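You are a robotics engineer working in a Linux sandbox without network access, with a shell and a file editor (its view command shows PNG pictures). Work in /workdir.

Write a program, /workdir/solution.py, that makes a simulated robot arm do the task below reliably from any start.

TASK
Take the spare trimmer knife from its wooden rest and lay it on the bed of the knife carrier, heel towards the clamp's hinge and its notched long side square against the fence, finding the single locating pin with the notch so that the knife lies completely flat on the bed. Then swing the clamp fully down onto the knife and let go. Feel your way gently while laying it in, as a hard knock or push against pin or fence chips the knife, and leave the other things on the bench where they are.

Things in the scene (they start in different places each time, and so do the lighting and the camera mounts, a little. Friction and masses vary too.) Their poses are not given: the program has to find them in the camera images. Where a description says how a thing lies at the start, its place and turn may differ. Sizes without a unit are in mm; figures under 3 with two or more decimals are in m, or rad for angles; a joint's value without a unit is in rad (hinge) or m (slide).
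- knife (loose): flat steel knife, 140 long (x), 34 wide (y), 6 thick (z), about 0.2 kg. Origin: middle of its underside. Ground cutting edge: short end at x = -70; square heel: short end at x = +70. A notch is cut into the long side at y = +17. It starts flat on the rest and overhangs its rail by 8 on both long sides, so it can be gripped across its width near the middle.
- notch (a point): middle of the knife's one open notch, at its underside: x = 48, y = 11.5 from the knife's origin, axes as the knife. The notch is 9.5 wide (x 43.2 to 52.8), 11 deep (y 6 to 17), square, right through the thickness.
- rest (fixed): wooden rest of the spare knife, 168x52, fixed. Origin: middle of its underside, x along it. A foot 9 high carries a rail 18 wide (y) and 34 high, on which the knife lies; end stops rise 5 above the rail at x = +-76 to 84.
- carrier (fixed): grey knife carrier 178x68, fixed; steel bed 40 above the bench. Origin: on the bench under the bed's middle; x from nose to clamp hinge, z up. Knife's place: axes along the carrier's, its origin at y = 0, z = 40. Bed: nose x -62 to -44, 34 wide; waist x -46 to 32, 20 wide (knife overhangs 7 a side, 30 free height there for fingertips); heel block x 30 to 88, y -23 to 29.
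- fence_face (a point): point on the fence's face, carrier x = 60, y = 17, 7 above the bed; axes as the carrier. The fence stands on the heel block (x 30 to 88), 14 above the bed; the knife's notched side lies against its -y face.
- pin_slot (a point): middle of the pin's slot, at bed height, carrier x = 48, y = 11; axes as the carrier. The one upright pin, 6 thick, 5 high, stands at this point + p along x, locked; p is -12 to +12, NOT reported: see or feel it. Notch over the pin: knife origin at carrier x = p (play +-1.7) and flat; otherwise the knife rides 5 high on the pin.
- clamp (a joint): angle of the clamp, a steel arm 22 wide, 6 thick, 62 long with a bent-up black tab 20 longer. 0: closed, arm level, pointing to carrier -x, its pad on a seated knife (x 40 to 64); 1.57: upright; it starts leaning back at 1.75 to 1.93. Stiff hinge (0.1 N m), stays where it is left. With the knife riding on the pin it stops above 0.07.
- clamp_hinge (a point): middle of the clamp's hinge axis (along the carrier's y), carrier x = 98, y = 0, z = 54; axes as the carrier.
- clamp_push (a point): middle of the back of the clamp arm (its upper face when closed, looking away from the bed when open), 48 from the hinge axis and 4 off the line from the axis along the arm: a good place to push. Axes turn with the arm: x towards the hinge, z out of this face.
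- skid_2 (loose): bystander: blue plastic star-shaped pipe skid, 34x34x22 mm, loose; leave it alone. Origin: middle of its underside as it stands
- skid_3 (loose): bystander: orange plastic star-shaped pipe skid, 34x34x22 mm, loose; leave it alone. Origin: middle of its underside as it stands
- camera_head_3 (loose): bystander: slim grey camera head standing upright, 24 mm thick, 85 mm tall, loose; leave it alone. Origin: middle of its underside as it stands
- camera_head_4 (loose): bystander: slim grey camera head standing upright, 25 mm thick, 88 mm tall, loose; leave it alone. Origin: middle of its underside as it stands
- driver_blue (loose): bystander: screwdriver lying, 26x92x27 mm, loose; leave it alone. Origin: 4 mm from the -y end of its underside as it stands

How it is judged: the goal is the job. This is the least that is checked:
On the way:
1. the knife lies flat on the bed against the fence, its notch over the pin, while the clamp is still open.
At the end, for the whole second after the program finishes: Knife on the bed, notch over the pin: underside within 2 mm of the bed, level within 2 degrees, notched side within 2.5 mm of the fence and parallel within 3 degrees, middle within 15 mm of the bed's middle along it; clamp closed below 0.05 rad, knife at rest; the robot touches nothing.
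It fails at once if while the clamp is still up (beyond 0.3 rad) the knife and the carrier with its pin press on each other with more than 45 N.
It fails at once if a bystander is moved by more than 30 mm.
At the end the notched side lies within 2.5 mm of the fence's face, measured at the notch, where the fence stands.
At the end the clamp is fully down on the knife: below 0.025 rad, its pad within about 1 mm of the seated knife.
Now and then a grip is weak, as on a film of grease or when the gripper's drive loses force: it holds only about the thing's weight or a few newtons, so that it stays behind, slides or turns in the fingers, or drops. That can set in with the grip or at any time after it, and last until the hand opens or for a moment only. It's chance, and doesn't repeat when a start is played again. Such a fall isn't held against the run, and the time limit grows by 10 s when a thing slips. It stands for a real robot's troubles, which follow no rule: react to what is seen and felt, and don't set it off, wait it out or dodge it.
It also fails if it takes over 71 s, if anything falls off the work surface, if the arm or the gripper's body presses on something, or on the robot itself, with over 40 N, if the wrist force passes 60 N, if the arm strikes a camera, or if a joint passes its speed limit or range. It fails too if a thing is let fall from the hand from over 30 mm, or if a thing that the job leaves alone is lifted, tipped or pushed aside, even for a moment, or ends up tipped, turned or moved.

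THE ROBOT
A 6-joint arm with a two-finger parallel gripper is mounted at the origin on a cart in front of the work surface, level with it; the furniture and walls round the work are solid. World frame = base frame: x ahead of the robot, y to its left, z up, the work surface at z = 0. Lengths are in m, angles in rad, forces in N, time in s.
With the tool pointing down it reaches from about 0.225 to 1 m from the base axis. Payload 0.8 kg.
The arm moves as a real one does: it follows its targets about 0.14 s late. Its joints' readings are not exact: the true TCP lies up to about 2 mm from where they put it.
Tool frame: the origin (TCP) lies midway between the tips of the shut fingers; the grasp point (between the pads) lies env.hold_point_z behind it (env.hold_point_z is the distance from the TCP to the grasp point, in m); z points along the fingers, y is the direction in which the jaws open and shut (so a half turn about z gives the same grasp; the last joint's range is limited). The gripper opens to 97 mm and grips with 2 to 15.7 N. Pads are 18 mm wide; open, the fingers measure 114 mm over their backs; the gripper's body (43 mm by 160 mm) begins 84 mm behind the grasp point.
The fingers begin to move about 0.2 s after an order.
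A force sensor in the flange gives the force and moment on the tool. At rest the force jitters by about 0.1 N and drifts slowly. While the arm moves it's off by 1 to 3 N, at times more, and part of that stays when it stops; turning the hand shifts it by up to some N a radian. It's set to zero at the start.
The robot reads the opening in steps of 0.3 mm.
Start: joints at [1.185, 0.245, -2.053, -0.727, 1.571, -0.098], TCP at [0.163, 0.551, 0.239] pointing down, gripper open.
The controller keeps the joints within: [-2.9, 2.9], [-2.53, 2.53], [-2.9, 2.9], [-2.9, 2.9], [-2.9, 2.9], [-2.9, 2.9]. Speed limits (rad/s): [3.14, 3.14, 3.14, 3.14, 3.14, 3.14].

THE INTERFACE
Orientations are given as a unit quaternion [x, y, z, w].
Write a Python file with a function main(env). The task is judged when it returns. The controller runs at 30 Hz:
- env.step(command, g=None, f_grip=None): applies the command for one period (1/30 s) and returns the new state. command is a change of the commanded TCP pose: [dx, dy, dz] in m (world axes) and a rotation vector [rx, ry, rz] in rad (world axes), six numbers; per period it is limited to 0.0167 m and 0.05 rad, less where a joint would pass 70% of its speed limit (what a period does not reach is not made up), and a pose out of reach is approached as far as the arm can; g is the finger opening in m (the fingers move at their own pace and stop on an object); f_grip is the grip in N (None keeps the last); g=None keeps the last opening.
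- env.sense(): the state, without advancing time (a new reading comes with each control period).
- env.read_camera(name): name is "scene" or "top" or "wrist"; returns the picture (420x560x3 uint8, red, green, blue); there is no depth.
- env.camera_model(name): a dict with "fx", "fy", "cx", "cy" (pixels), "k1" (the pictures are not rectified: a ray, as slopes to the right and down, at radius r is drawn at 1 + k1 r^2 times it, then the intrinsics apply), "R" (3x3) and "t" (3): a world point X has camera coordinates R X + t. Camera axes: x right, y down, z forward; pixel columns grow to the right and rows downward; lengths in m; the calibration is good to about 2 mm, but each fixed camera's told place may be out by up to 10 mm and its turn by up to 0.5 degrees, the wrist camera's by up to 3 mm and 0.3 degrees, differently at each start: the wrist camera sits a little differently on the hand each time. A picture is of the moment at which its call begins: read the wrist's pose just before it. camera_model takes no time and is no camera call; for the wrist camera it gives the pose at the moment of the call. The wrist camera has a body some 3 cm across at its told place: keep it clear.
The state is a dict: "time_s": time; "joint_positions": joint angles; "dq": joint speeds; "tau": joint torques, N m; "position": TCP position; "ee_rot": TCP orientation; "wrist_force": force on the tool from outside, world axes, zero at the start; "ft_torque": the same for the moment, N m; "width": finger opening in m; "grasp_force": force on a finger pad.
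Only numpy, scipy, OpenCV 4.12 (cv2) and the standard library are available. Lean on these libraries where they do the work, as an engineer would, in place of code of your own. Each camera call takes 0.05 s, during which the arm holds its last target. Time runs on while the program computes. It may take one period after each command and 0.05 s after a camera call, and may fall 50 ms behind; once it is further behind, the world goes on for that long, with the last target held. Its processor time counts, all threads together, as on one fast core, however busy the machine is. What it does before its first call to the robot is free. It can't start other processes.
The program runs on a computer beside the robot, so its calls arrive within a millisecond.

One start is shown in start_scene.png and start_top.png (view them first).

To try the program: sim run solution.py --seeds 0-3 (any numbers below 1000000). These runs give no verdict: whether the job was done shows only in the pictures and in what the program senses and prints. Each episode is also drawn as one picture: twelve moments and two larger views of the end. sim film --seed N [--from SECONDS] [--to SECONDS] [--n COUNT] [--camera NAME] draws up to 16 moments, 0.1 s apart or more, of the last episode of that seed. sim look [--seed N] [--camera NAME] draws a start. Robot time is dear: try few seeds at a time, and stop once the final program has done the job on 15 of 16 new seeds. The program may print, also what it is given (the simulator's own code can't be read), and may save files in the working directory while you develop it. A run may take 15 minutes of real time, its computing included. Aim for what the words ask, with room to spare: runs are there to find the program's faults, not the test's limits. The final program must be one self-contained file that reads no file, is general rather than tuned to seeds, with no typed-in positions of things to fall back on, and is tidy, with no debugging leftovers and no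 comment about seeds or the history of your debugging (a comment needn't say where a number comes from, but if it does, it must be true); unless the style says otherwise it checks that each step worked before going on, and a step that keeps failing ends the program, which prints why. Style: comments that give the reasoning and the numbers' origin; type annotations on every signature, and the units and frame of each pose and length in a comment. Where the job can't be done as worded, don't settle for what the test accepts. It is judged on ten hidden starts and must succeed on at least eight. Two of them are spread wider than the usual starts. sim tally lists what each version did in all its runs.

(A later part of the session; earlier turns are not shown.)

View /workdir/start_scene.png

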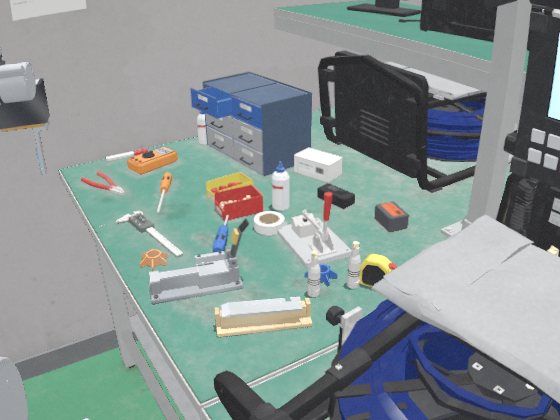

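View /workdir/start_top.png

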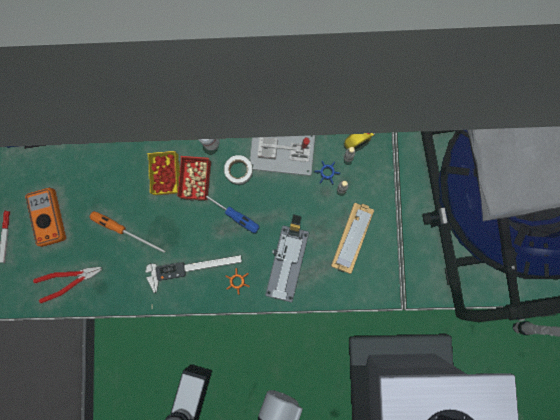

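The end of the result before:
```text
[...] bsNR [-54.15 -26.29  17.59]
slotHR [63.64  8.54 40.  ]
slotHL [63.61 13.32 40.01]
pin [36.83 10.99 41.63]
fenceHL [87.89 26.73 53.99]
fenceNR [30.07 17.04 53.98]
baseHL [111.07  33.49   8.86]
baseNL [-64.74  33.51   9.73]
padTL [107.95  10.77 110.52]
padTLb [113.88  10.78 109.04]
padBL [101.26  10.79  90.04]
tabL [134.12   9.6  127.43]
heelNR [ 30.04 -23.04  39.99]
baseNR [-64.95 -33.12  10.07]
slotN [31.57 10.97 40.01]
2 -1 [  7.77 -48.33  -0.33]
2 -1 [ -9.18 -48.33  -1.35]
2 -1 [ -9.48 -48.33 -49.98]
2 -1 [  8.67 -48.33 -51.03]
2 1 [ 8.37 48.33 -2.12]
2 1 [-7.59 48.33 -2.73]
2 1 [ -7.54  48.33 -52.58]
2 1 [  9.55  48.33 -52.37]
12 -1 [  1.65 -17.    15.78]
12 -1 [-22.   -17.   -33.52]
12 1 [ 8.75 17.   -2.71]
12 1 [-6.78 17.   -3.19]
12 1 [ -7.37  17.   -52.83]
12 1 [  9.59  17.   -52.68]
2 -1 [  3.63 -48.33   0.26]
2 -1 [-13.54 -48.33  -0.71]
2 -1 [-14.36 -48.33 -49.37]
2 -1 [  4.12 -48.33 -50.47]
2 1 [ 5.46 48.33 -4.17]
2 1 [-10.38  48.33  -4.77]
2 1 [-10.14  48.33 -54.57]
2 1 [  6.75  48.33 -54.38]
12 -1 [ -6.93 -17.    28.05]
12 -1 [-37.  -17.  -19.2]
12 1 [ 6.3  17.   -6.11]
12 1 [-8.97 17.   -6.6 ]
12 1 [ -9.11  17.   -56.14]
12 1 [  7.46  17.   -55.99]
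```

```bash
cd /workdir; cat > a_vision.py <<'E'
"""Lay the spare trimmer knife in its carrier and close the clamp on it.

Plan: the top camera finds the rest and the carrier roughly; the wrist camera fits edge models
of the carrier, its pin, the clamp and the knife; the last millimetres to the bed and to the
fence, and the clamp's closing, are felt with the wrist's force sensor.

Conventions: lengths in m, angles in rad, forces in N, times in s; "world" is the robot's base
frame. A Pose is a 4x4 matrix that takes points of a thing's own frame to the frame named in the
comment. Tables of shapes are written in mm and scaled by MM. Sizes come from the task's
description, except those marked "measured", which were taken from wrist-camera pictures.
"""
from __future__ import annotations

from dataclasses import dataclass
from itertools import product
from typing import Any, Callable, Sequence

import cv2
import numpy as np
from scipy.ndimage import map_coordinates
from scipy.optimize import least_squares
from scipy.spatial.transform import Rotation

cv2.setNumThreads(1)

Array = np.ndarray
Pose = np.ndarray
MM = 1e-3
DEG = np.pi / 180


class StepFailed(Exception):
    """A step did not work; the text says why."""


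# ---------------------------------------------------------------------------------- poses

def pose(x: float = 0, y: float = 0, z: float = 0,
         yaw: float = 0, pitch: float = 0, roll: float = 0) -> Pose:
    """Pose from a shift (m) and turns about z, the new y and the new x (rad)."""
    out = np.eye(4)
    out[:3, :3] = Rotation.from_euler("ZYX", [yaw, pitch, roll]).as_matrix()
    out[:3, 3] = x, y, z
    return out


def numbers(frame: Pose) -> Array:
    """Inverse of pose(): x, y, z (m), yaw, pitch, roll (rad)."""
    return np.r_[frame[:3, 3], Rotation.from_matrix(frame[:3, :3]).as_euler("ZYX")]


def apply(frame: Pose, points: Array) -> Array:
    """Points (m, the thing's own frame) in the frame that the pose is given in."""
    return points @ frame[:3, :3].T + frame[:3, 3]


def relative(base: Pose, frame: Pose) -> Pose:
    """`frame` as seen from `base`; both are given in one common frame."""
    return np.linalg.solve(base, frame)


# The "hand" frame is the tool frame turned over: origin at the TCP, z up the fingers, x towards
# the wrist camera. A hand that points straight down then has only a yaw, like the things do.
TOOL_TO_HAND = pose(roll=np.pi)


# --------------------------------------------------------------------------------- shapes

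@dataclass
class Shape:
    """Edges to look for, and the solid that hides things, in m in the thing's own frame."""
    points: Array    # (n, 3) samples along the edges
    tangents: Array  # (n, 3) unit directions of the edges there
    boxes: Array     # (m, 3, 2) lower and upper bounds of the boxes that make up the solid


def shape(lines: Sequence[Sequence[Sequence[float]]], boxes: Sequence[Sequence[float]],
          spacing: float = 2.0) -> Shape:
    """Shape from polylines and boxes (x0, x1, y0, y1, z0, z1); all arguments in mm."""
    points, tangents = [], []
    for line in lines:
        corners = np.array(line, float)
        for a, b in zip(corners[:-1], corners[1:]):
            length = np.linalg.norm(b - a)
            count = max(1, round(length / spacing))
            points.append(a + np.outer((np.arange(count) + 0.5) / count, b - a))
            tangents.append(np.tile((b - a) / length, (count, 1)))
    return Shape(np.vstack(points) * MM, np.vstack(tangents),
                 np.array(boxes, float).reshape(-1, 3, 2) * MM)


def level(z: float, *corners: tuple[float, float]) -> list[tuple[float, float, float]]:
    """Polyline through (x, y) corners at height z (mm)."""
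    return [(x, y, z) for x, y in corners]


def rectangle(x0: float, x1: float, y0: float, y1: float, z: float) -> list[tuple[float, float, float]]:
    """Level rectangle (mm)."""
    return level(z, (x0, y0), (x1, y0), (x1, y1), (x0, y1), (x0, y0))


def circle(x: float, y: float, z: float, radius: float) -> list[tuple[float, float, float]]:
    """Level circle (mm) as a polygon of 12 sides."""
    turns = np.linspace(0, 2 * np.pi, 13)
    return level(z, *zip(x + radius * np.cos(turns), y + radius * np.sin(turns)))


# Carrier frame, m.
BED_Z = 40 * MM
PIN_SLOT = np.array([48, 11, 40]) * MM
HINGE = np.array([98, 0, 54]) * MM
# Knife frame, m.
KNIFE_WIDTH = 34 * MM
KNIFE_THICKNESS = 6 * MM
NOTCH = np.array([48, 11.5, 0]) * MM
RAIL_Z = 43 * MM  # world height of the rest's rail: 9 of foot and 34 of rail

# Measured: the base plate's place and height, the fence's back, the slot and the six screws.
SCREWS = [(102, 27, 14), (102, -27, 14), (-56, 27, 14), (-56, -27, 14), (38, 22, 56), (80, 22, 56)]
CARRIER = shape(
    [level(40, (30, 10), (-44, 10), (-44, 17), (-62, 17), (-62, -17), (-44, -17), (-44, -10),
           (30, -10), (30, -23), (88, -23), (88, 17)),
     rectangle(30, 88, 17, 27, 54), rectangle(32.2, 63.8, 8.5, 13.5, 40),
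     rectangle(-66, 112, -34, 34, 8.5), *[circle(*screw, 2.2) for screw in SCREWS]],
    [(-62, -44, -17, 17, 10, 40), (-46, 32, -10, 10, 10, 40), (30, 88, -23, 29, 10, 40),
     (30, 88, 17, 27, 40, 54), (88, 110, -20, 20, 10, 60)])

# Measured: the ground bevel is 12 long.
NOTCH_LINE = level(6, (52.8, 17), (52.8, 6), (43.2, 6), (43.2, 17))
KNIFE = shape(
    [level(6, (-58, -17), (70, -17), (70, 17), (52.8, 17)), NOTCH_LINE,
     level(6, (43.2, 17), (-58, 17)), [(-58, 17, 6), (-70, 17, 0.5), (-70, -17, 0.5), (-58, -17, 6)]],
    [(-58, 43.2, -17, 17, 0, 6), (43.2, 52.8, -17, 6, 0, 6), (52.8, 70, -17, 17, 0, 6),
     (-70, -58, -17, 17, 0, 0.5)], spacing=1.5)

# Clamp frame: origin on the hinge, axes as the carrier's when closed. Measured: the brass pad's
# face (8 under the arm's line) and the tab's tip (81 out, 12 up).
CLAMP = shape(
    [rectangle(-57.5, -34.5, -11, 11, -8), [(-57.5, -11, -2), (-57.5, 11, -2)],
     [(-63, -10, 3), (-81, -10, 12), (-81, 10, 12), (-63, 10, 3)],
     [(-12, -11, 4), (-62, -11, 4)], [(-12, 11, 4), (-62, 11, 4)]],
    [(-62, 0, -11, 11, -2, 4), (-57.5, -34.5, -11, 11, -8, -2)])


def clamp_pose(carrier: Pose, angle: float) -> Pose:
    """The clamp's pose (world) at a hinge angle (rad), from the carrier's pose (world)."""
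    return carrier @ pose(*HINGE, pitch=angle)


def hand_boxes(width: float) -> Array:
    """Generous boxes (m, hand frame) round the fingers and the body at an opening (m); measured."""
    half = width / 2 / MM
    boxes = [(-22.5, 22.5, -81, 81, 94, 140)]
    for side in (-1, 1):
        for reach, inner, outer, z0, z1 in ((11, -1, 9, -1, 30), (14, -1, 12, 30, 70), (16, -1, 50, 66, 95)):
            boxes.append((-reach, reach, *sorted((side * (half + inner), side * (half + outer))), z0, z1))
    return np.array(boxes, float).reshape(-1, 3, 2) * MM


def pad_shape(width: float) -> Shape:
    """Outlines of the two blue pads (hand frame) as the wrist camera sees them, the hand wide open."""
    half, lines = width / 2 / MM, []
    for side in (-1, 1):
        face, back = side * half, side * (half + 3)
        # Measured: a pad is 17 x 50 x 3 and begins 1 above the TCP.
        lines.append([(8.5, back, 1), (8.5, face, 1), (-8.5, face, 1), (-8.5, face, 51),
                      (-8.5, back, 51), (8.5, back, 51), (8.5, back, 1)])
    return shape(lines, [])


# --------------------------------------------------------------------------------- vision

Solid = tuple[Pose, Array]  # a pose (world) and boxes (m) in that pose's frame


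class View:
    """A picture, the camera that took it, and the hand's pose (world) at that moment."""

    def __init__(self, image: Array, model: dict[str, Any], hand: Pose, width: float) -> None:
        self.image = cv2.GaussianBlur(image.astype(np.float32), (0, 0), 0.6)
        self.focal = np.array([model["fx"], model["fy"]])
        self.centre = np.array([model["cx"], model["cy"]])
        self.k1 = model["k1"]
        self.rotation = np.array(model["R"])
        self.eye = -self.rotation.T @ np.array(model["t"])  # m, world
        self.hand = hand
        self.width = width  # m, the fingers' opening

    def project(self, points: Array) -> Array:
        """Pixels (column, row) of world points (m)."""
        local = (points - self.eye) @ self.rotation.T
        slopes = local[..., :2] / np.maximum(local[..., 2:], 1e-3)
        # The lens formula folds back far outside the picture, so its radius is capped there.
        radius2 = np.minimum((slopes ** 2).sum(-1, keepdims=True), 1.2)
        return slopes * (1 + self.k1 * radius2) * self.focal + self.centre

    def sample(self, pixels: Array, image: Array | None = None) -> Array:
        """Interpolated values at a 2-D grid of pixels; zero outside the picture."""
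        source = self.image if image is None else image
        return cv2.remap(source, pixels.astype(np.float32), None, cv2.INTER_LINEAR)

    def visible(self, points: Array, solids: Sequence[Solid] = ()) -> Array:
        """Which world points (m) are in the picture and behind neither the hand nor a solid."""
        pixels = self.project(points)
        seen = ((pixels > 5) & (pixels < np.array(self.image.shape[1::-1]) - 6)).all(-1)
        for frame, boxes in [*solids, (self.hand, hand_boxes(self.width))]:
            inverse = np.linalg.inv(frame)
            eye = apply(inverse, self.eye)
            rays = apply(inverse, points) - eye + 1e-12
            # Boxes shrink by 0.2 mm, so that an edge is not hidden by its own box.
            cuts = (boxes + np.array([0.2, -0.2]) * MM - eye[:, None]) / rays[:, None, :, None]
            enter, leave = cuts.min(-1).max(-1), cuts.max(-1).min(-1)
            seen &= ~((enter < leave) & (enter < 1) & (leave > 0)).any(-1)
        return seen

    def normals(self, points: Array, tangents: Array) -> tuple[Array, Array]:
        """Pixels of edge samples (m, world) and the unit normals of the edges in the picture."""
        pixels = self.project(points)
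        along = self.project(points + MM * tangents) - pixels
        along /= np.linalg.norm(along, axis=-1, keepdims=True) + 1e-9
        return pixels, along[..., ::-1] * [1, -1]

    def edge_field(self, blur: float) -> Array:
        """Per pixel the edge direction as (cos, sin) of twice its angle, fading out where flat.

        Gradients of the logarithm are the same in light and in shadow, and only their direction
        counts, so the hand's hard shadow outweighs no real edge. `blur` is in pixels.
        """
        log = np.log(self.image + 15)
        gx, gy = (cv2.Sobel(log, cv2.CV_32F, *order, scale=1 / 8) for order in ((1, 0), (0, 1)))
        xx, yy, xy = (cv2.transform(m, np.ones((1, 3))) for m in (gx * gx, gy * gy, gx * gy))
        field = np.dstack([xx - yy, 2 * xy]) / (xx + yy + 0.006)[..., None]
        return cv2.GaussianBlur(field, (0, 0), blur)

    def find_edges(self, pixels: Array, normals: Array, reach: float) -> tuple[Array, Array]:
        """Shift (pixels) along each normal to the likeliest edge within `reach`, and its contrast."""
        shifts = np.arange(-reach - 1, reach + 1.01, 0.5)
        profile = self.sample(pixels[:, None] + shifts[:, None] * normals[:, None])
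        step = profile[:, 2:] - profile[:, :-2]
        shifts = shifts[1:-1]
        contrast = np.linalg.norm(step, axis=-1) / (np.linalg.norm(profile.mean(1), axis=-1) + 25)[:, None]
        before, here, after = contrast[:, :-2], contrast[:, 1:-1], contrast[:, 2:]
        peaks = np.where((here >= before) & (here > after), here, 0)
        best = np.argmax(np.sqrt(peaks) * np.exp(-0.5 * (shifts[1:-1] / reach) ** 2), axis=1)
        rows = np.arange(len(best))
        a, b, c = before[rows, best], here[rows, best], after[rows, best]
        vertex = np.clip(0.25 * (a - c) / np.minimum(a - 2 * b + c, -1e-9), -0.25, 0.25)
        return shifts[best + 1] + vertex, peaks[rows, best]


def match_scores(view: View, field: Array, thing: Shape, poses: Array, seen: Array) -> Array:
    """How well the `seen` edges of a shape agree with the edge field, for each of many poses (world)."""
    turns = poses[:, :3, :3].transpose(0, 2, 1)
    pixels, normals = view.normals(thing.points[seen] @ turns + poses[:, None, :3, 3],
                                   thing.tangents[seen] @ turns)
    found = view.sample(pixels, field)
    nx, ny = normals[..., 0], normals[..., 1]
    return (found[..., 0] * (nx * nx - ny * ny) + found[..., 1] * 2 * nx * ny).mean(1)


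def poses_around(guess: Pose, offsets: Array) -> Array:
    """Poses at (n, 6) offsets from a guess, each as the arguments of pose() in the guess's frame."""
    out = np.tile(np.eye(4), (len(offsets), 1, 1))
    out[:, :3, :3] = Rotation.from_euler("ZYX", offsets[:, 3:]).as_matrix()
    out[:, :3, 3] = offsets[:, :3]
    return guess @ out


def search(view: View, thing: Shape, guess: Pose, axes: Sequence[Sequence[float]],
           solids: Sequence[Solid] = ()) -> Pose:
    """The best pose (world) on a grid round a guess; `axes` lists the offsets of each of pose()'s arguments."""
    seen = view.visible(apply(guess, thing.points), [*solids, (guess, thing.boxes)])
    seen[1::2] = False  # every other sample is enough for a coarse search
    if not seen.any():
        return guess
    poses = poses_around(guess, np.array(list(product(*axes))))
    return poses[np.argmax(match_scores(view, view.edge_field(1.5), thing, poses, seen))]


def fit(view: View, thing: Shape, guess: Pose, spread: Sequence[float],
        solids: Sequence[Solid] = (), reaches: Sequence[float] = (5, 3, 2)) -> tuple[Pose, float]:
    """Fit a shape's edges to the picture; returns the pose (world) and the share of edges found.

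    `spread` is how far each of pose()'s arguments may be off in the guess's frame (m, rad; 0 locks
    it). Each of `reaches` (pixels) is one round of looking for edges and solving.
    """
    spread = np.array(spread, float)
    free = spread > 0

    def moved(scaled: Array) -> Pose:
        offset = np.zeros(6)
        offset[free] = scaled * spread[free]
        return guess @ pose(*offset)

    def misfit(scaled: Array) -> Array:
        across = ((view.project(apply(moved(scaled), points)) - edges) * normals).sum(-1)
        return np.r_[across[clear], 0.5 * scaled]

    solution, share = np.zeros(free.sum()), 0.0
    for reach in reaches:
        frame = moved(solution)
        seen = view.visible(apply(frame, thing.points), [*solids, (frame, thing.boxes)])
        if seen.sum() < 25:
            return frame, 0.0
        points = thing.points[seen]
        pixels, normals = view.normals(apply(frame, points), thing.tangents[seen] @ frame[:3, :3].T)
        shifts, contrast = view.find_edges(pixels, normals, reach)
        edges, clear = pixels + shifts[:, None] * normals, contrast > 0.06
        result = least_squares(misfit, solution, loss="cauchy", f_scale=reach / 5, ftol=1e-3, max_nfev=15)
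        solution = result.x
        share = (np.abs(result.fun[:clear.sum()]) < 0.8).sum() / seen.sum()
    return moved(solution), share


def colours(image: Array) -> tuple[Array, Array]:
    """Masks of grey steel and of wood, from colour ratios, which shadows leave alone."""
    red, green, blue = cv2.split(np.log(cv2.GaussianBlur(image, (0, 0), 0.7) + 4))
    redness, blueness = red - green, blue - green
    # Measured (redness, blueness): bench (-0.7, -0.15), wood (0.17, -0.35), orange plastic (0.7, -1).
    steel = (redness > -0.22) & (redness < 0.15) & (blueness > -0.13) & (blueness < 0.25)
    wood = (redness > -0.03) & (redness < 0.42) & (redness - blueness > 0.22) & (blueness > -0.75)
    return steel.astype(np.float32), wood.astype(np.float32)


def find_blocks(view: View, layers: Sequence[tuple[Array, Sequence[tuple[float, float, float]]]],
                centre: Array, reach: float, height: float, count: int) -> list[Pose]:
    """Likeliest level poses (world, at `height`) of an oblong within `reach` (m) of `centre` (m, world).

    The masks are laid flat on the plane at `height` (m) and matched with a turning template. Each
    layer is a mask and nested rectangles (length mm, width mm, weight): the weight is spread over
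    the ring that a rectangle adds to the one before. Which end is which is left open.
    """
    cell = 3 * MM
    axis = np.arange(-reach, reach, cell)
    grid = np.stack(np.meshgrid(centre[0] + axis, centre[1] + axis, [height], indexing="ij"), -1)[:, :, 0]
    pixels = view.project(grid)
    flats = [view.sample(pixels, mask) for mask, _ in layers]
    dx, dy = np.mgrid[-36:37, -36:37] * cell / MM
    yaws = np.arange(-90, 90, 4) * DEG
    scores = np.zeros((len(yaws), *grid.shape[:2]), np.float32)
    for score, yaw in zip(scores, yaws):
        along = np.abs(dx * np.cos(yaw) + dy * np.sin(yaw))
        across = np.abs(dy * np.cos(yaw) - dx * np.sin(yaw))
        for flat, (_, rectangles) in zip(flats, layers):
            template, inner = np.zeros(dx.shape, np.float32), np.zeros(dx.shape, bool)
            for length, width, weight in rectangles:
                outer = (along < length / 2) & (across < width / 2)
                template[outer & ~inner] = weight / (outer & ~inner).sum()
                inner = outer
            score += cv2.filter2D(flat, -1, template, borderType=cv2.BORDER_CONSTANT)
    best, found = scores.max(0), []
    for _ in range(count):
        i, j = np.unravel_index(np.argmax(best), best.shape)
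        found.append(pose(*grid[i, j], yaws[np.argmax(scores[:, i, j])]))
        best[np.linalg.norm(grid - grid[i, j], axis=-1) < 35 * MM] = -np.inf
    return found


def find_rests(view: View, centre: Array, reach: float, count: int = 1) -> list[Pose]:
    """Likely poses (world, rail height) of the rest: a steel strip framed by wood."""
    steel, wood = colours(view.image)
    layers = [(wood, [(134, 28, -0.3), (168, 54, 1.0), (190, 76, -0.5)]), (steel, [(134, 30, 0.4), (160, 56, -0.3)])]
    return find_blocks(view, layers, centre, reach, RAIL_Z, count)


def find_carriers(view: View, centre: Array, reach: float, count: int = 1) -> list[Pose]:
    """Likely poses (world, base plate height) of the carrier's middle: a free-standing grey oblong."""
    steel, wood = colours(view.image)
    layers = [(steel, [(176, 66, 1.0), (204, 96, -0.8)]), (wood, [(176, 66, -1.0)])]
    return find_blocks(view, layers, centre, reach, 15 * MM, count)


def steps(reach: float, step: float) -> Array:
    """Offsets from -reach to +reach."""
    return np.arange(-round(reach / step), round(reach / step) + 1) * step
E
cat > t1.py <<'E'
from a_vision import *
import pickle,time
np.set_printoptions(precision=2,suppress=True,linewidth=150)
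o=pickle.load(open('d/p0.pkl','rb'))
def mk(e,im=None):
    n,s,m,i=e; T=np.eye(4); T[:3,:3]=Rotation.from_quat(s['ee_rot']).as_matrix(); T[:3,3]=s['position']
    return View(i if im is None else im,m,T@TOOL_TO_HAND,s['width'])
def show(T): n=numbers(T); return np.r_[n[:3]*1000,n[3:]/DEG]
def draw(v,items,k=3):
    im=cv2.resize(v.image.astype(np.uint8)[...,::-1],None,fx=k,fy=k,interpolation=cv2.INTER_CUBIC)
    for sh,T,sol in items:
        P=apply(T,sh.points); s=v.visible(P,[*sol,(T,sh.boxes)])
        for u in v.project(P[s]): cv2.circle(im,tuple(np.round((u+.5)*k-.5).astype(int).tolist()),1,(0,0,255),-1)
    return im
if __name__=='__main__':
  ims=[]
  for i in range(1,27):
    v=mk(o[0],cv2.imread(f'pics/look_{i}.png')[...,::-1]); t=time.process_time()
    r=find_rests(v,np.array([.55,.3]),.45)[0]; c=find_carriers(v,r[:2,3],.36,2)
    t=time.process_time()-t
    ims.append(draw(v,[(shape([rectangle(-84,84,-26,26,0)],[],6),r,[]),(shape([rectangle(-89,89,-34,34,0)],[],6),c[0],[])],1)[90:340,180:480])
  print(t)
  cv2.imwrite('m.png',np.vstack([np.hstack(ims[i:i+5]) for i in range(1,26,5)]))
E
python3 t1.py
```

View /workdir/m.png

```text
2.258791883999997
```

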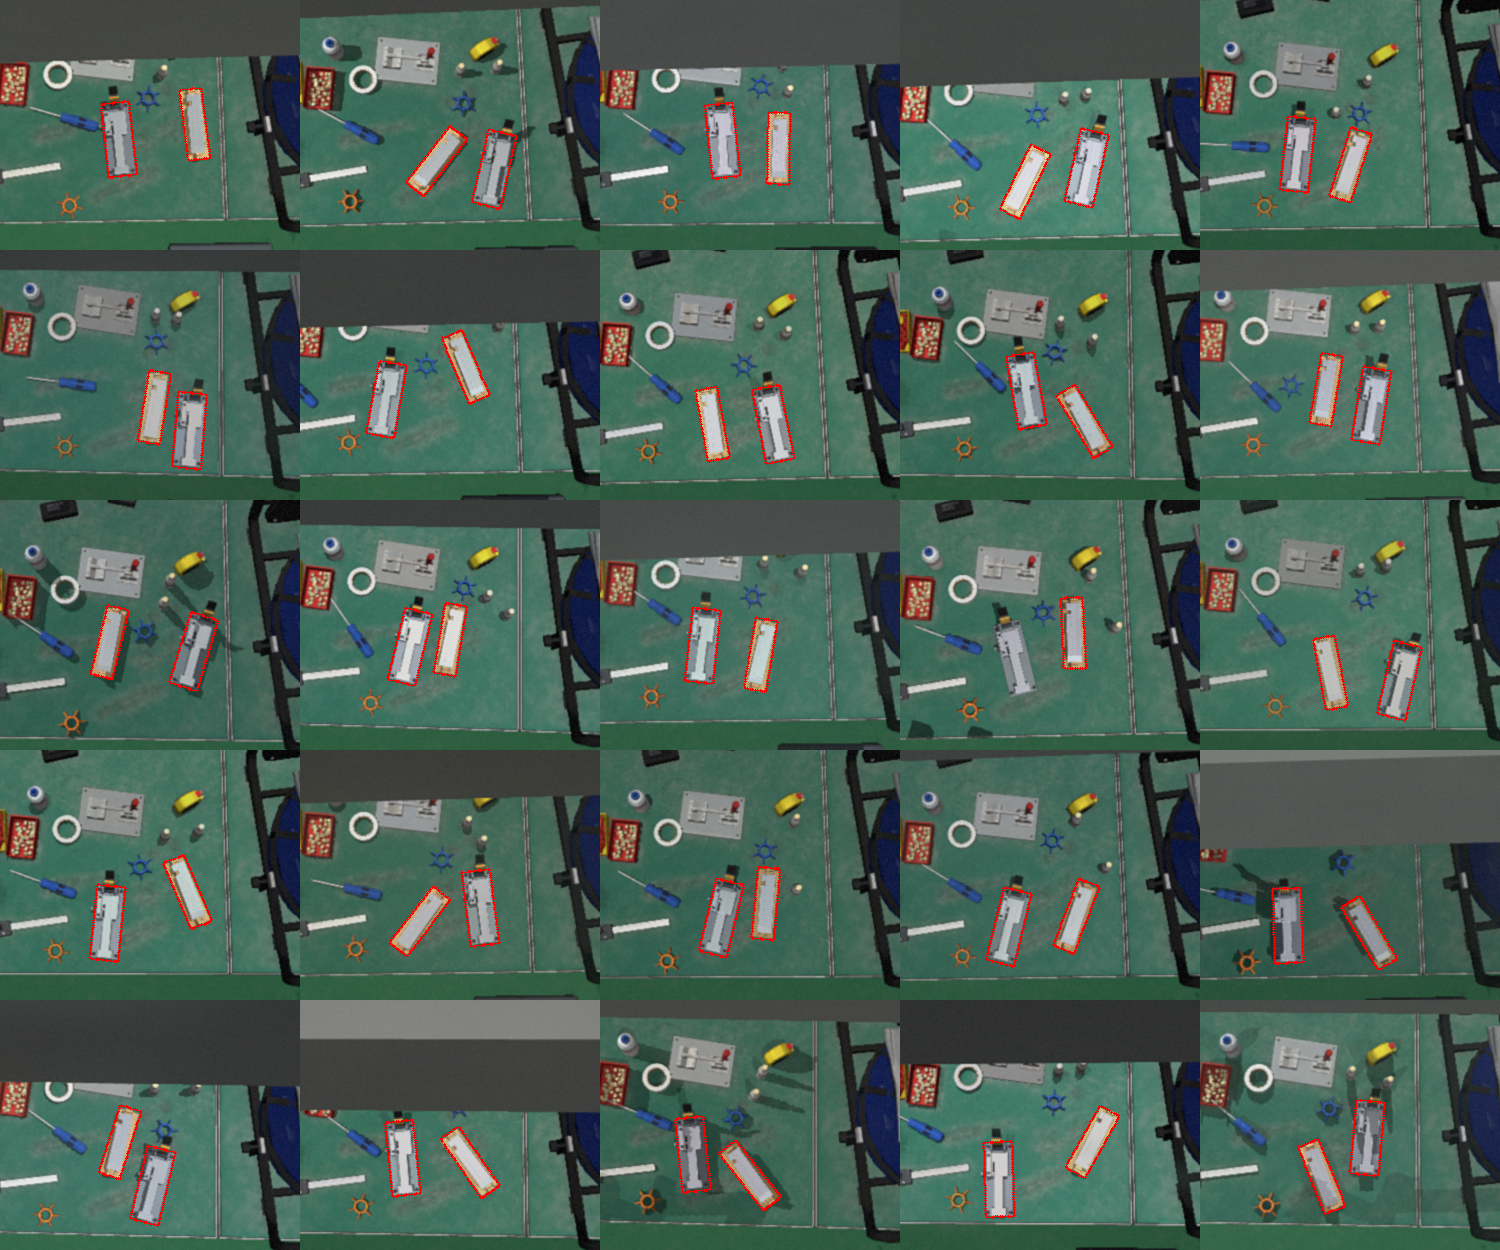

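```bash
cd /workdir; sed -i 's/cell = 3 \* MM/cell = 5 * MM/; s/np.mgrid\[-36:37, -36:37\]/np.mgrid[-22:23, -22:23]/; s/np.arange(-90, 90, 4)/np.arange(-90, 90, 5)/' a_vision.py
python3 - <<'E'
import re
s=open('a_vision.py').read()
s=s.replace("""    flats = [view.sample(pixels, mask) for mask, _ in layers]
""","""    flats = [view.sample(pixels, cv2.GaussianBlur(mask, (0, 0), 1.0)) for mask, _ in layers]
""")
open('a_vision.py','w').write(s)
E
cat > t2.py <<'E'
from t1 import *
v=mk(o[0],cv2.imread(f'pics/look_15.png')[...,::-1]);t=time.process_time()
r=find_rests(v,np.array([.55,.3]),.45)[0]; print([show(c) for c in find_carriers(v,r[:2,3],.36,3)],time.process_time()-t)
st,wd=colours(v.image); cv2.imwrite('m2.png',np.hstack([v.image[...,::-1],np.dstack([st,st,wd])*255]))
v=mk(o[3]); t=time.process_time()
r=find_rests(v,np.array([.47,.28]),.3)[0]; cs=find_carriers(v,np.array([.47,.28]),.3,3); print(show(r),[show(c) for c in cs],time.process_time()-t)
ims=[]
for f in (np.pi,0):
  t=time.process_time()
  c=cs[0]@pose(z=-.015,yaw=f)@pose(x=-.023)
  c=search(v,CARRIER,c,[steps(.012,.003),steps(.009,.003),[0],steps(6*DEG,2*DEG),[0],[0]])
  t1=time.process_time()
  c,q=fit(v,CARRIER,c,[.005,.005,.003,.05,0,0]); print(show(c),q,t1-t,time.process_time()-t1)
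  k=search(v,KNIFE,r@pose(yaw=f),[steps(.012,.003),steps(.009,.003),[0],steps(8*DEG,2*DEG),[0],[0]])
  k,q=fit(v,KNIFE,k,[.005,.005,.003,.05,0,0]); print(show(k),q)
ims.append(draw(v,[(CARRIER,c,[]),(KNIFE,k,[])])[150:1000,450:1500])
for i in (8,9,10):
  v=mk(o[i]); c2,q=fit(v,CARRIER,c,[.005,.005,.01,.05,0,0],reaches=(9,5,3,2)); print(i,show(c2),q)
  c3,q=fit(v,CARRIER,c2,[.005,.005,.01,.05,.05,.05]); print(i,show(c3),q)
  if i==9: A=draw(v,[(CARRIER,c2,[]),(CLAMP,clamp_pose(c2,1.885),[])],4)[:,900:1650]
for i in (4,5,6,7):
  v=mk(o[i]); c2,q=fit(v,KNIFE,k,[.005,.005,.02,.05,0,0],reaches=(12,8,5,3,2)); print(i,show(c2),q)
  c3,q=fit(v,KNIFE,c2,[.005,.005,.01,.05,.05,.05]); print(i,show(c3),q)
  if i==5: B=draw(v,[(KNIFE,c2,[])],4)[:,950:1500]
for i in (2,3,4,5,8,9):
  v=mk(o[i]); p,q=fit(v,pad_shape(v.width),v.hand,[.003,.003,.003,0,0,0],reaches=(9,5,3,2)); print(show(relative(v.hand,p)),q)
cv2.imwrite('m.png',np.hstack([A,B]))
E
python3 t2.py
```

View /workdir/m.png

View /workdir/m2.png

```text
[array([220.,  75.,  15., -90.,   0.,   0.]), array([220., 145.,  15., -90.,   0.,   0.]), array([490., 380.,  15.,  15.,   0.,   0.])] 1.232522527
[485. 345.  43.  10.   0.   0.] [array([425., 220.,  15., -15.,   0.,   0.]), array([385., 230.,  15., -15.,   0.,   0.]), array([460., 210.,  15., -15.,   0.,   0.])] 0.7899480729999997
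[449.01 209.56   5.9  163.74   0.     0.  ] 0.39921722113502933 0.504947799 0.03562226000000024
[ 485.29  347.08   48.52 -169.26    0.      0.  ] 0.5506072874493927
[404.47 221.36  -0.57 -16.24   0.     0.  ] 0.7789473684210526 0.048352330000000165 0.03241850199999963
[485.88 348.88  36.05  10.88   0.     0.  ] 0.9230769230769231
8 [402.85 222.91  -1.34 -16.16   0.     0.  ] 0.7298850574712644
8 [403.22 222.86  -0.74 -16.19   0.56   0.07] 0.7246653919694073
9 [403.42 222.37  -0.78 -16.16   0.     0.  ] 0.7584541062801933
9 [404.08 222.27  -1.56 -16.14  -0.92   0.23] 0.7793764988009593
10 [404.72 218.11  -2.03 -16.21   0.     0.  ] 0.8016877637130801
10 [405.19 218.01  -1.22 -16.11  -0.6   -0.3 ] 0.7869198312236287
4 [486.24 348.    35.75  10.94   0.     0.  ] 0.9878542510121457
4 [486.16 347.95  34.39  10.89   1.34   0.19] 1.0
5 [486.2  347.65  34.08  10.91   0.     0.  ] 0.9719626168224299
5 [486.1  347.65  34.28  10.87   0.87   0.11] 0.9764150943396226
6 [489.13 346.12  39.45  10.18   0.     0.  ] 0.7044534412955465
6 [489.94 345.06  35.28  10.8    0.31   0.79] 0.8866396761133604
7 [489.   351.34  35.37  11.01   0.     0.  ] 0.9554655870445344
7 [489.07 351.08  35.78  10.97  -0.15  -1.54] 0.9473684210526315
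[-0.  0.  0.  0.  0.  0.] 0.0
[ 0.  0.  0. -0.  0. -0.] 0.0
[ 0.  0.  0. -0.  0. -0.] 0.0
[0. 0. 0. 0. 0. 0.] 0.0
[0. 0. 0. 0. 0. 0.] 0.0
[ 0.  0.  0.  0.  0. -0.] 0.0
[ WARN:0@2.618] global loadsave.cpp:1063 imwrite_ Unsupported depth image for selected encoder is fallbacked to CV_8U.
```

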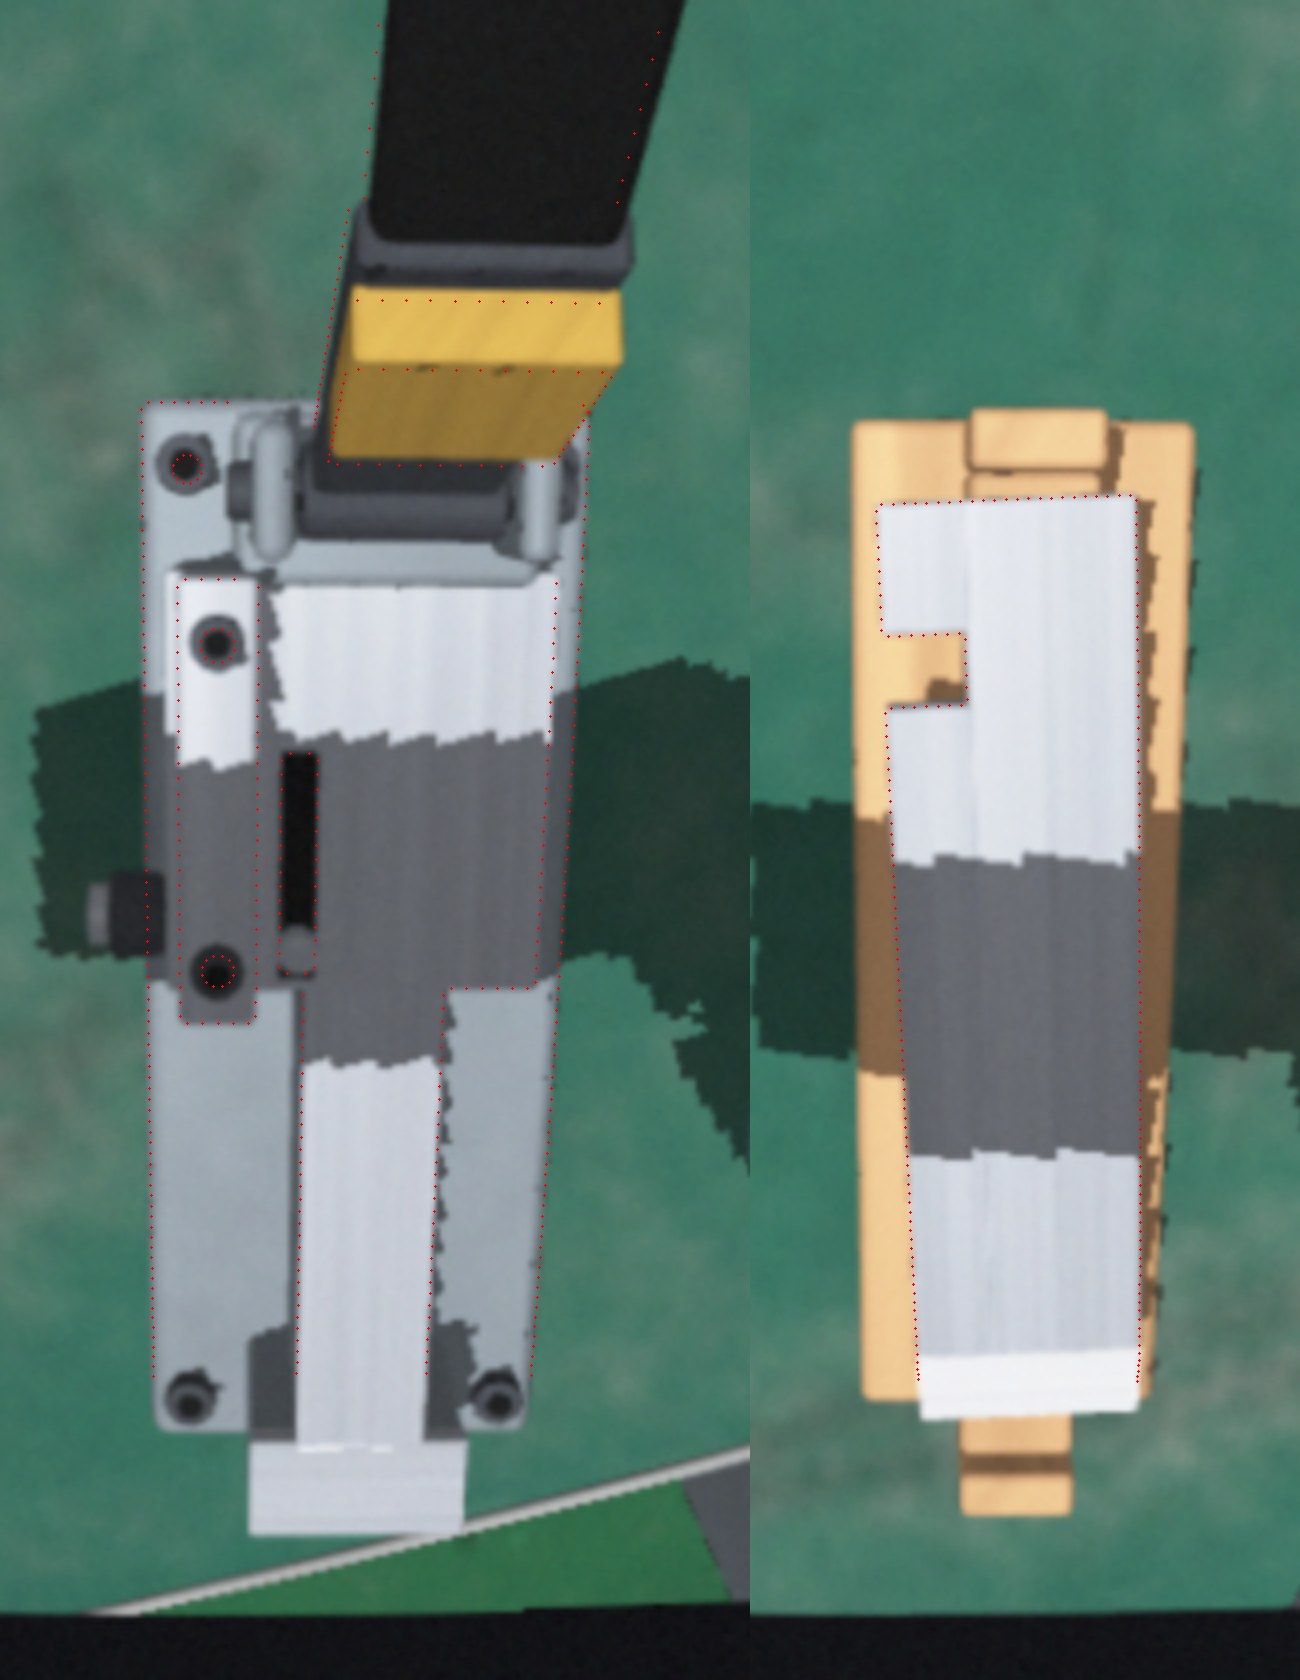

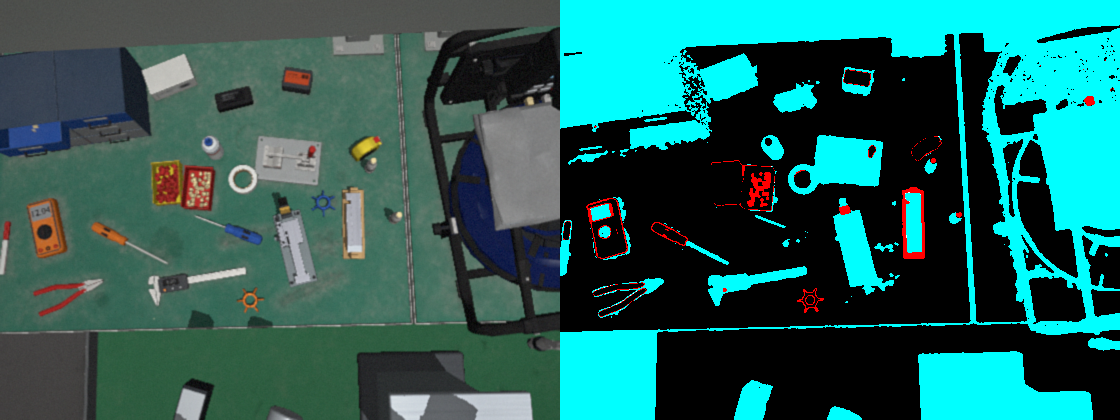

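```bash
cd /workdir; python3 - <<'E'
s=open('a_vision.py').read()
def rep(a,b):
    global s
    assert s.count(a)==1,a
    s=s.replace(a,b)
rep("RAIL_Z = 43 * MM  # world height of the rest's rail: 9 of foot and 34 of rail","RAIL_Z = 34 * MM  # world height of the top of the rest's rail")
rep("(-22.5, 22.5, -81, 81, 94, 140)","(-22.5, 22.5, -81, 81, 106, 140)")
rep("""                return""","") if 0 else None
rep('''"""Interpolated values at a 2-D grid of pixels; zero outside the picture."""''','''"""Interpolated values of the picture, or of a map made from it, at a 2-D grid of pixels."""''')
rep("None, cv2.INTER_LINEAR)","None, cv2.INTER_LINEAR, borderMode=cv2.BORDER_REPLICATE)")
rep("-1, template, borderType=cv2.BORDER_CONSTANT)","-1, template, borderType=cv2.BORDER_REPLICATE)")
rep("""model: dict[str, Any], hand: Pose, width: float) -> None:""","""model: dict[str, Any], hand: Pose, width: float,
                 mount_error: Array) -> None:""")
rep("""np.array(model["t"])  # m, world
        self.hand = hand
        self.width = width  # m, the fingers' opening
""","""np.array(model["t"]) + hand[:3, :3] @ mount_error  # m, world
        self.hand = hand
        self.blinds: list[Solid] = [(hand, hand_boxes(width))]
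""")
rep("[*solids, (self.hand, hand_boxes(self.width))]","[*solids, *self.blinds]")
rep('''the hand's pose (world) at that moment."""''','''the hand's pose (world) at that moment.

    `width` is the fingers' opening (m); `mount_error` (m, hand frame) is added to the camera's told place.
    """''')
open('a_vision.py','w').write(s)
s=open('t1.py').read()
rep("def mk(e,im=None):","def mk(e,im=None,me=np.zeros(3)):");rep("s['width'])","s['width'],me)")
open('t1.py','w').write(s)
E
cat > t2.py <<'E'
from t1 import *
import cProfile,pstats
v=mk(o[0],cv2.imread(f'pics/look_15.png')[...,::-1])
for _ in range(3):
  t=time.process_time()
  r=find_rests(v,np.array([.55,.3]),.45)[0]; print([show(c) for c in find_carriers(v,r[:2,3],.36,3)],time.process_time()-t)
cProfile.run('find_rests(v,np.array([.55,.3]),.45)','/tmp/pr'); pstats.Stats('/tmp/pr').sort_stats('tottime').print_stats(4)
for i in (2,3,4,5,8,9):
  v=mk(o[i]); v.blinds=[]; sh=pad_shape(o[i][1]['width'])
  p=search(v,sh,v.hand,[steps(.004,.001)]*2+[steps(.004,.002)]+[[0]]*3)
  p,q=fit(v,sh,p,[.003,.003,.003,0,0,0]); print(show(relative(v.hand,p)),q)
  if i==2: cv2.imwrite('m.png',draw(v,[(sh,p,[])],5)[1200:1900,700:2500])
E
python3 t2.py
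```

View /workdir/m.png

```text
[array([490., 380.,  15.,  15.,   0.,   0.]), array([455., 370.,  15.,  15.,   0.,   0.]), array([680., 400.,  15., -90.,   0.,   0.])] 1.679983162
[array([490., 380.,  15.,  15.,   0.,   0.]), array([455., 370.,  15.,  15.,   0.,   0.]), array([680., 400.,  15., -90.,   0.,   0.])] 1.0391150839999996
[array([490., 380.,  15.,  15.,   0.,   0.]), array([455., 370.,  15.,  15.,   0.,   0.]), array([680., 400.,  15., -90.,   0.,   0.])] 0.9230999759999996
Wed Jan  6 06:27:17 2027    /tmp/pr

         903 function calls in 0.510 seconds

   Ordered by: internal time
   List reduced from 68 to 4 due to restriction <4>

   ncalls  tottime  percall  cumtime  percall filename:lineno(function)
       72    0.483    0.007    0.483    0.007 {filter2D}
        1    0.011    0.011    0.505    0.505 /workdir/a_vision.py:329(find_blocks)
      183    0.004    0.000    0.004    0.000 {method 'reduce' of 'numpy.ufunc' objects}
        3    0.002    0.001    0.002    0.001 {GaussianBlur}


[-3.06 -0.86  2.37  0.    0.    0.  ] 0.9
[-3.12 -0.87  2.38 -0.    0.   -0.  ] 0.9
[-3.13 -0.87  2.41 -0.    0.   -0.  ] 0.8928571428571429
[-3.11 -0.87  2.39  0.    0.    0.  ] 0.8928571428571429
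[-3.11 -0.86  2.4   0.    0.    0.  ] 0.8785714285714286
[-3.11 -0.88  2.39  0.    0.   -0.  ] 0.8857142857142857
```

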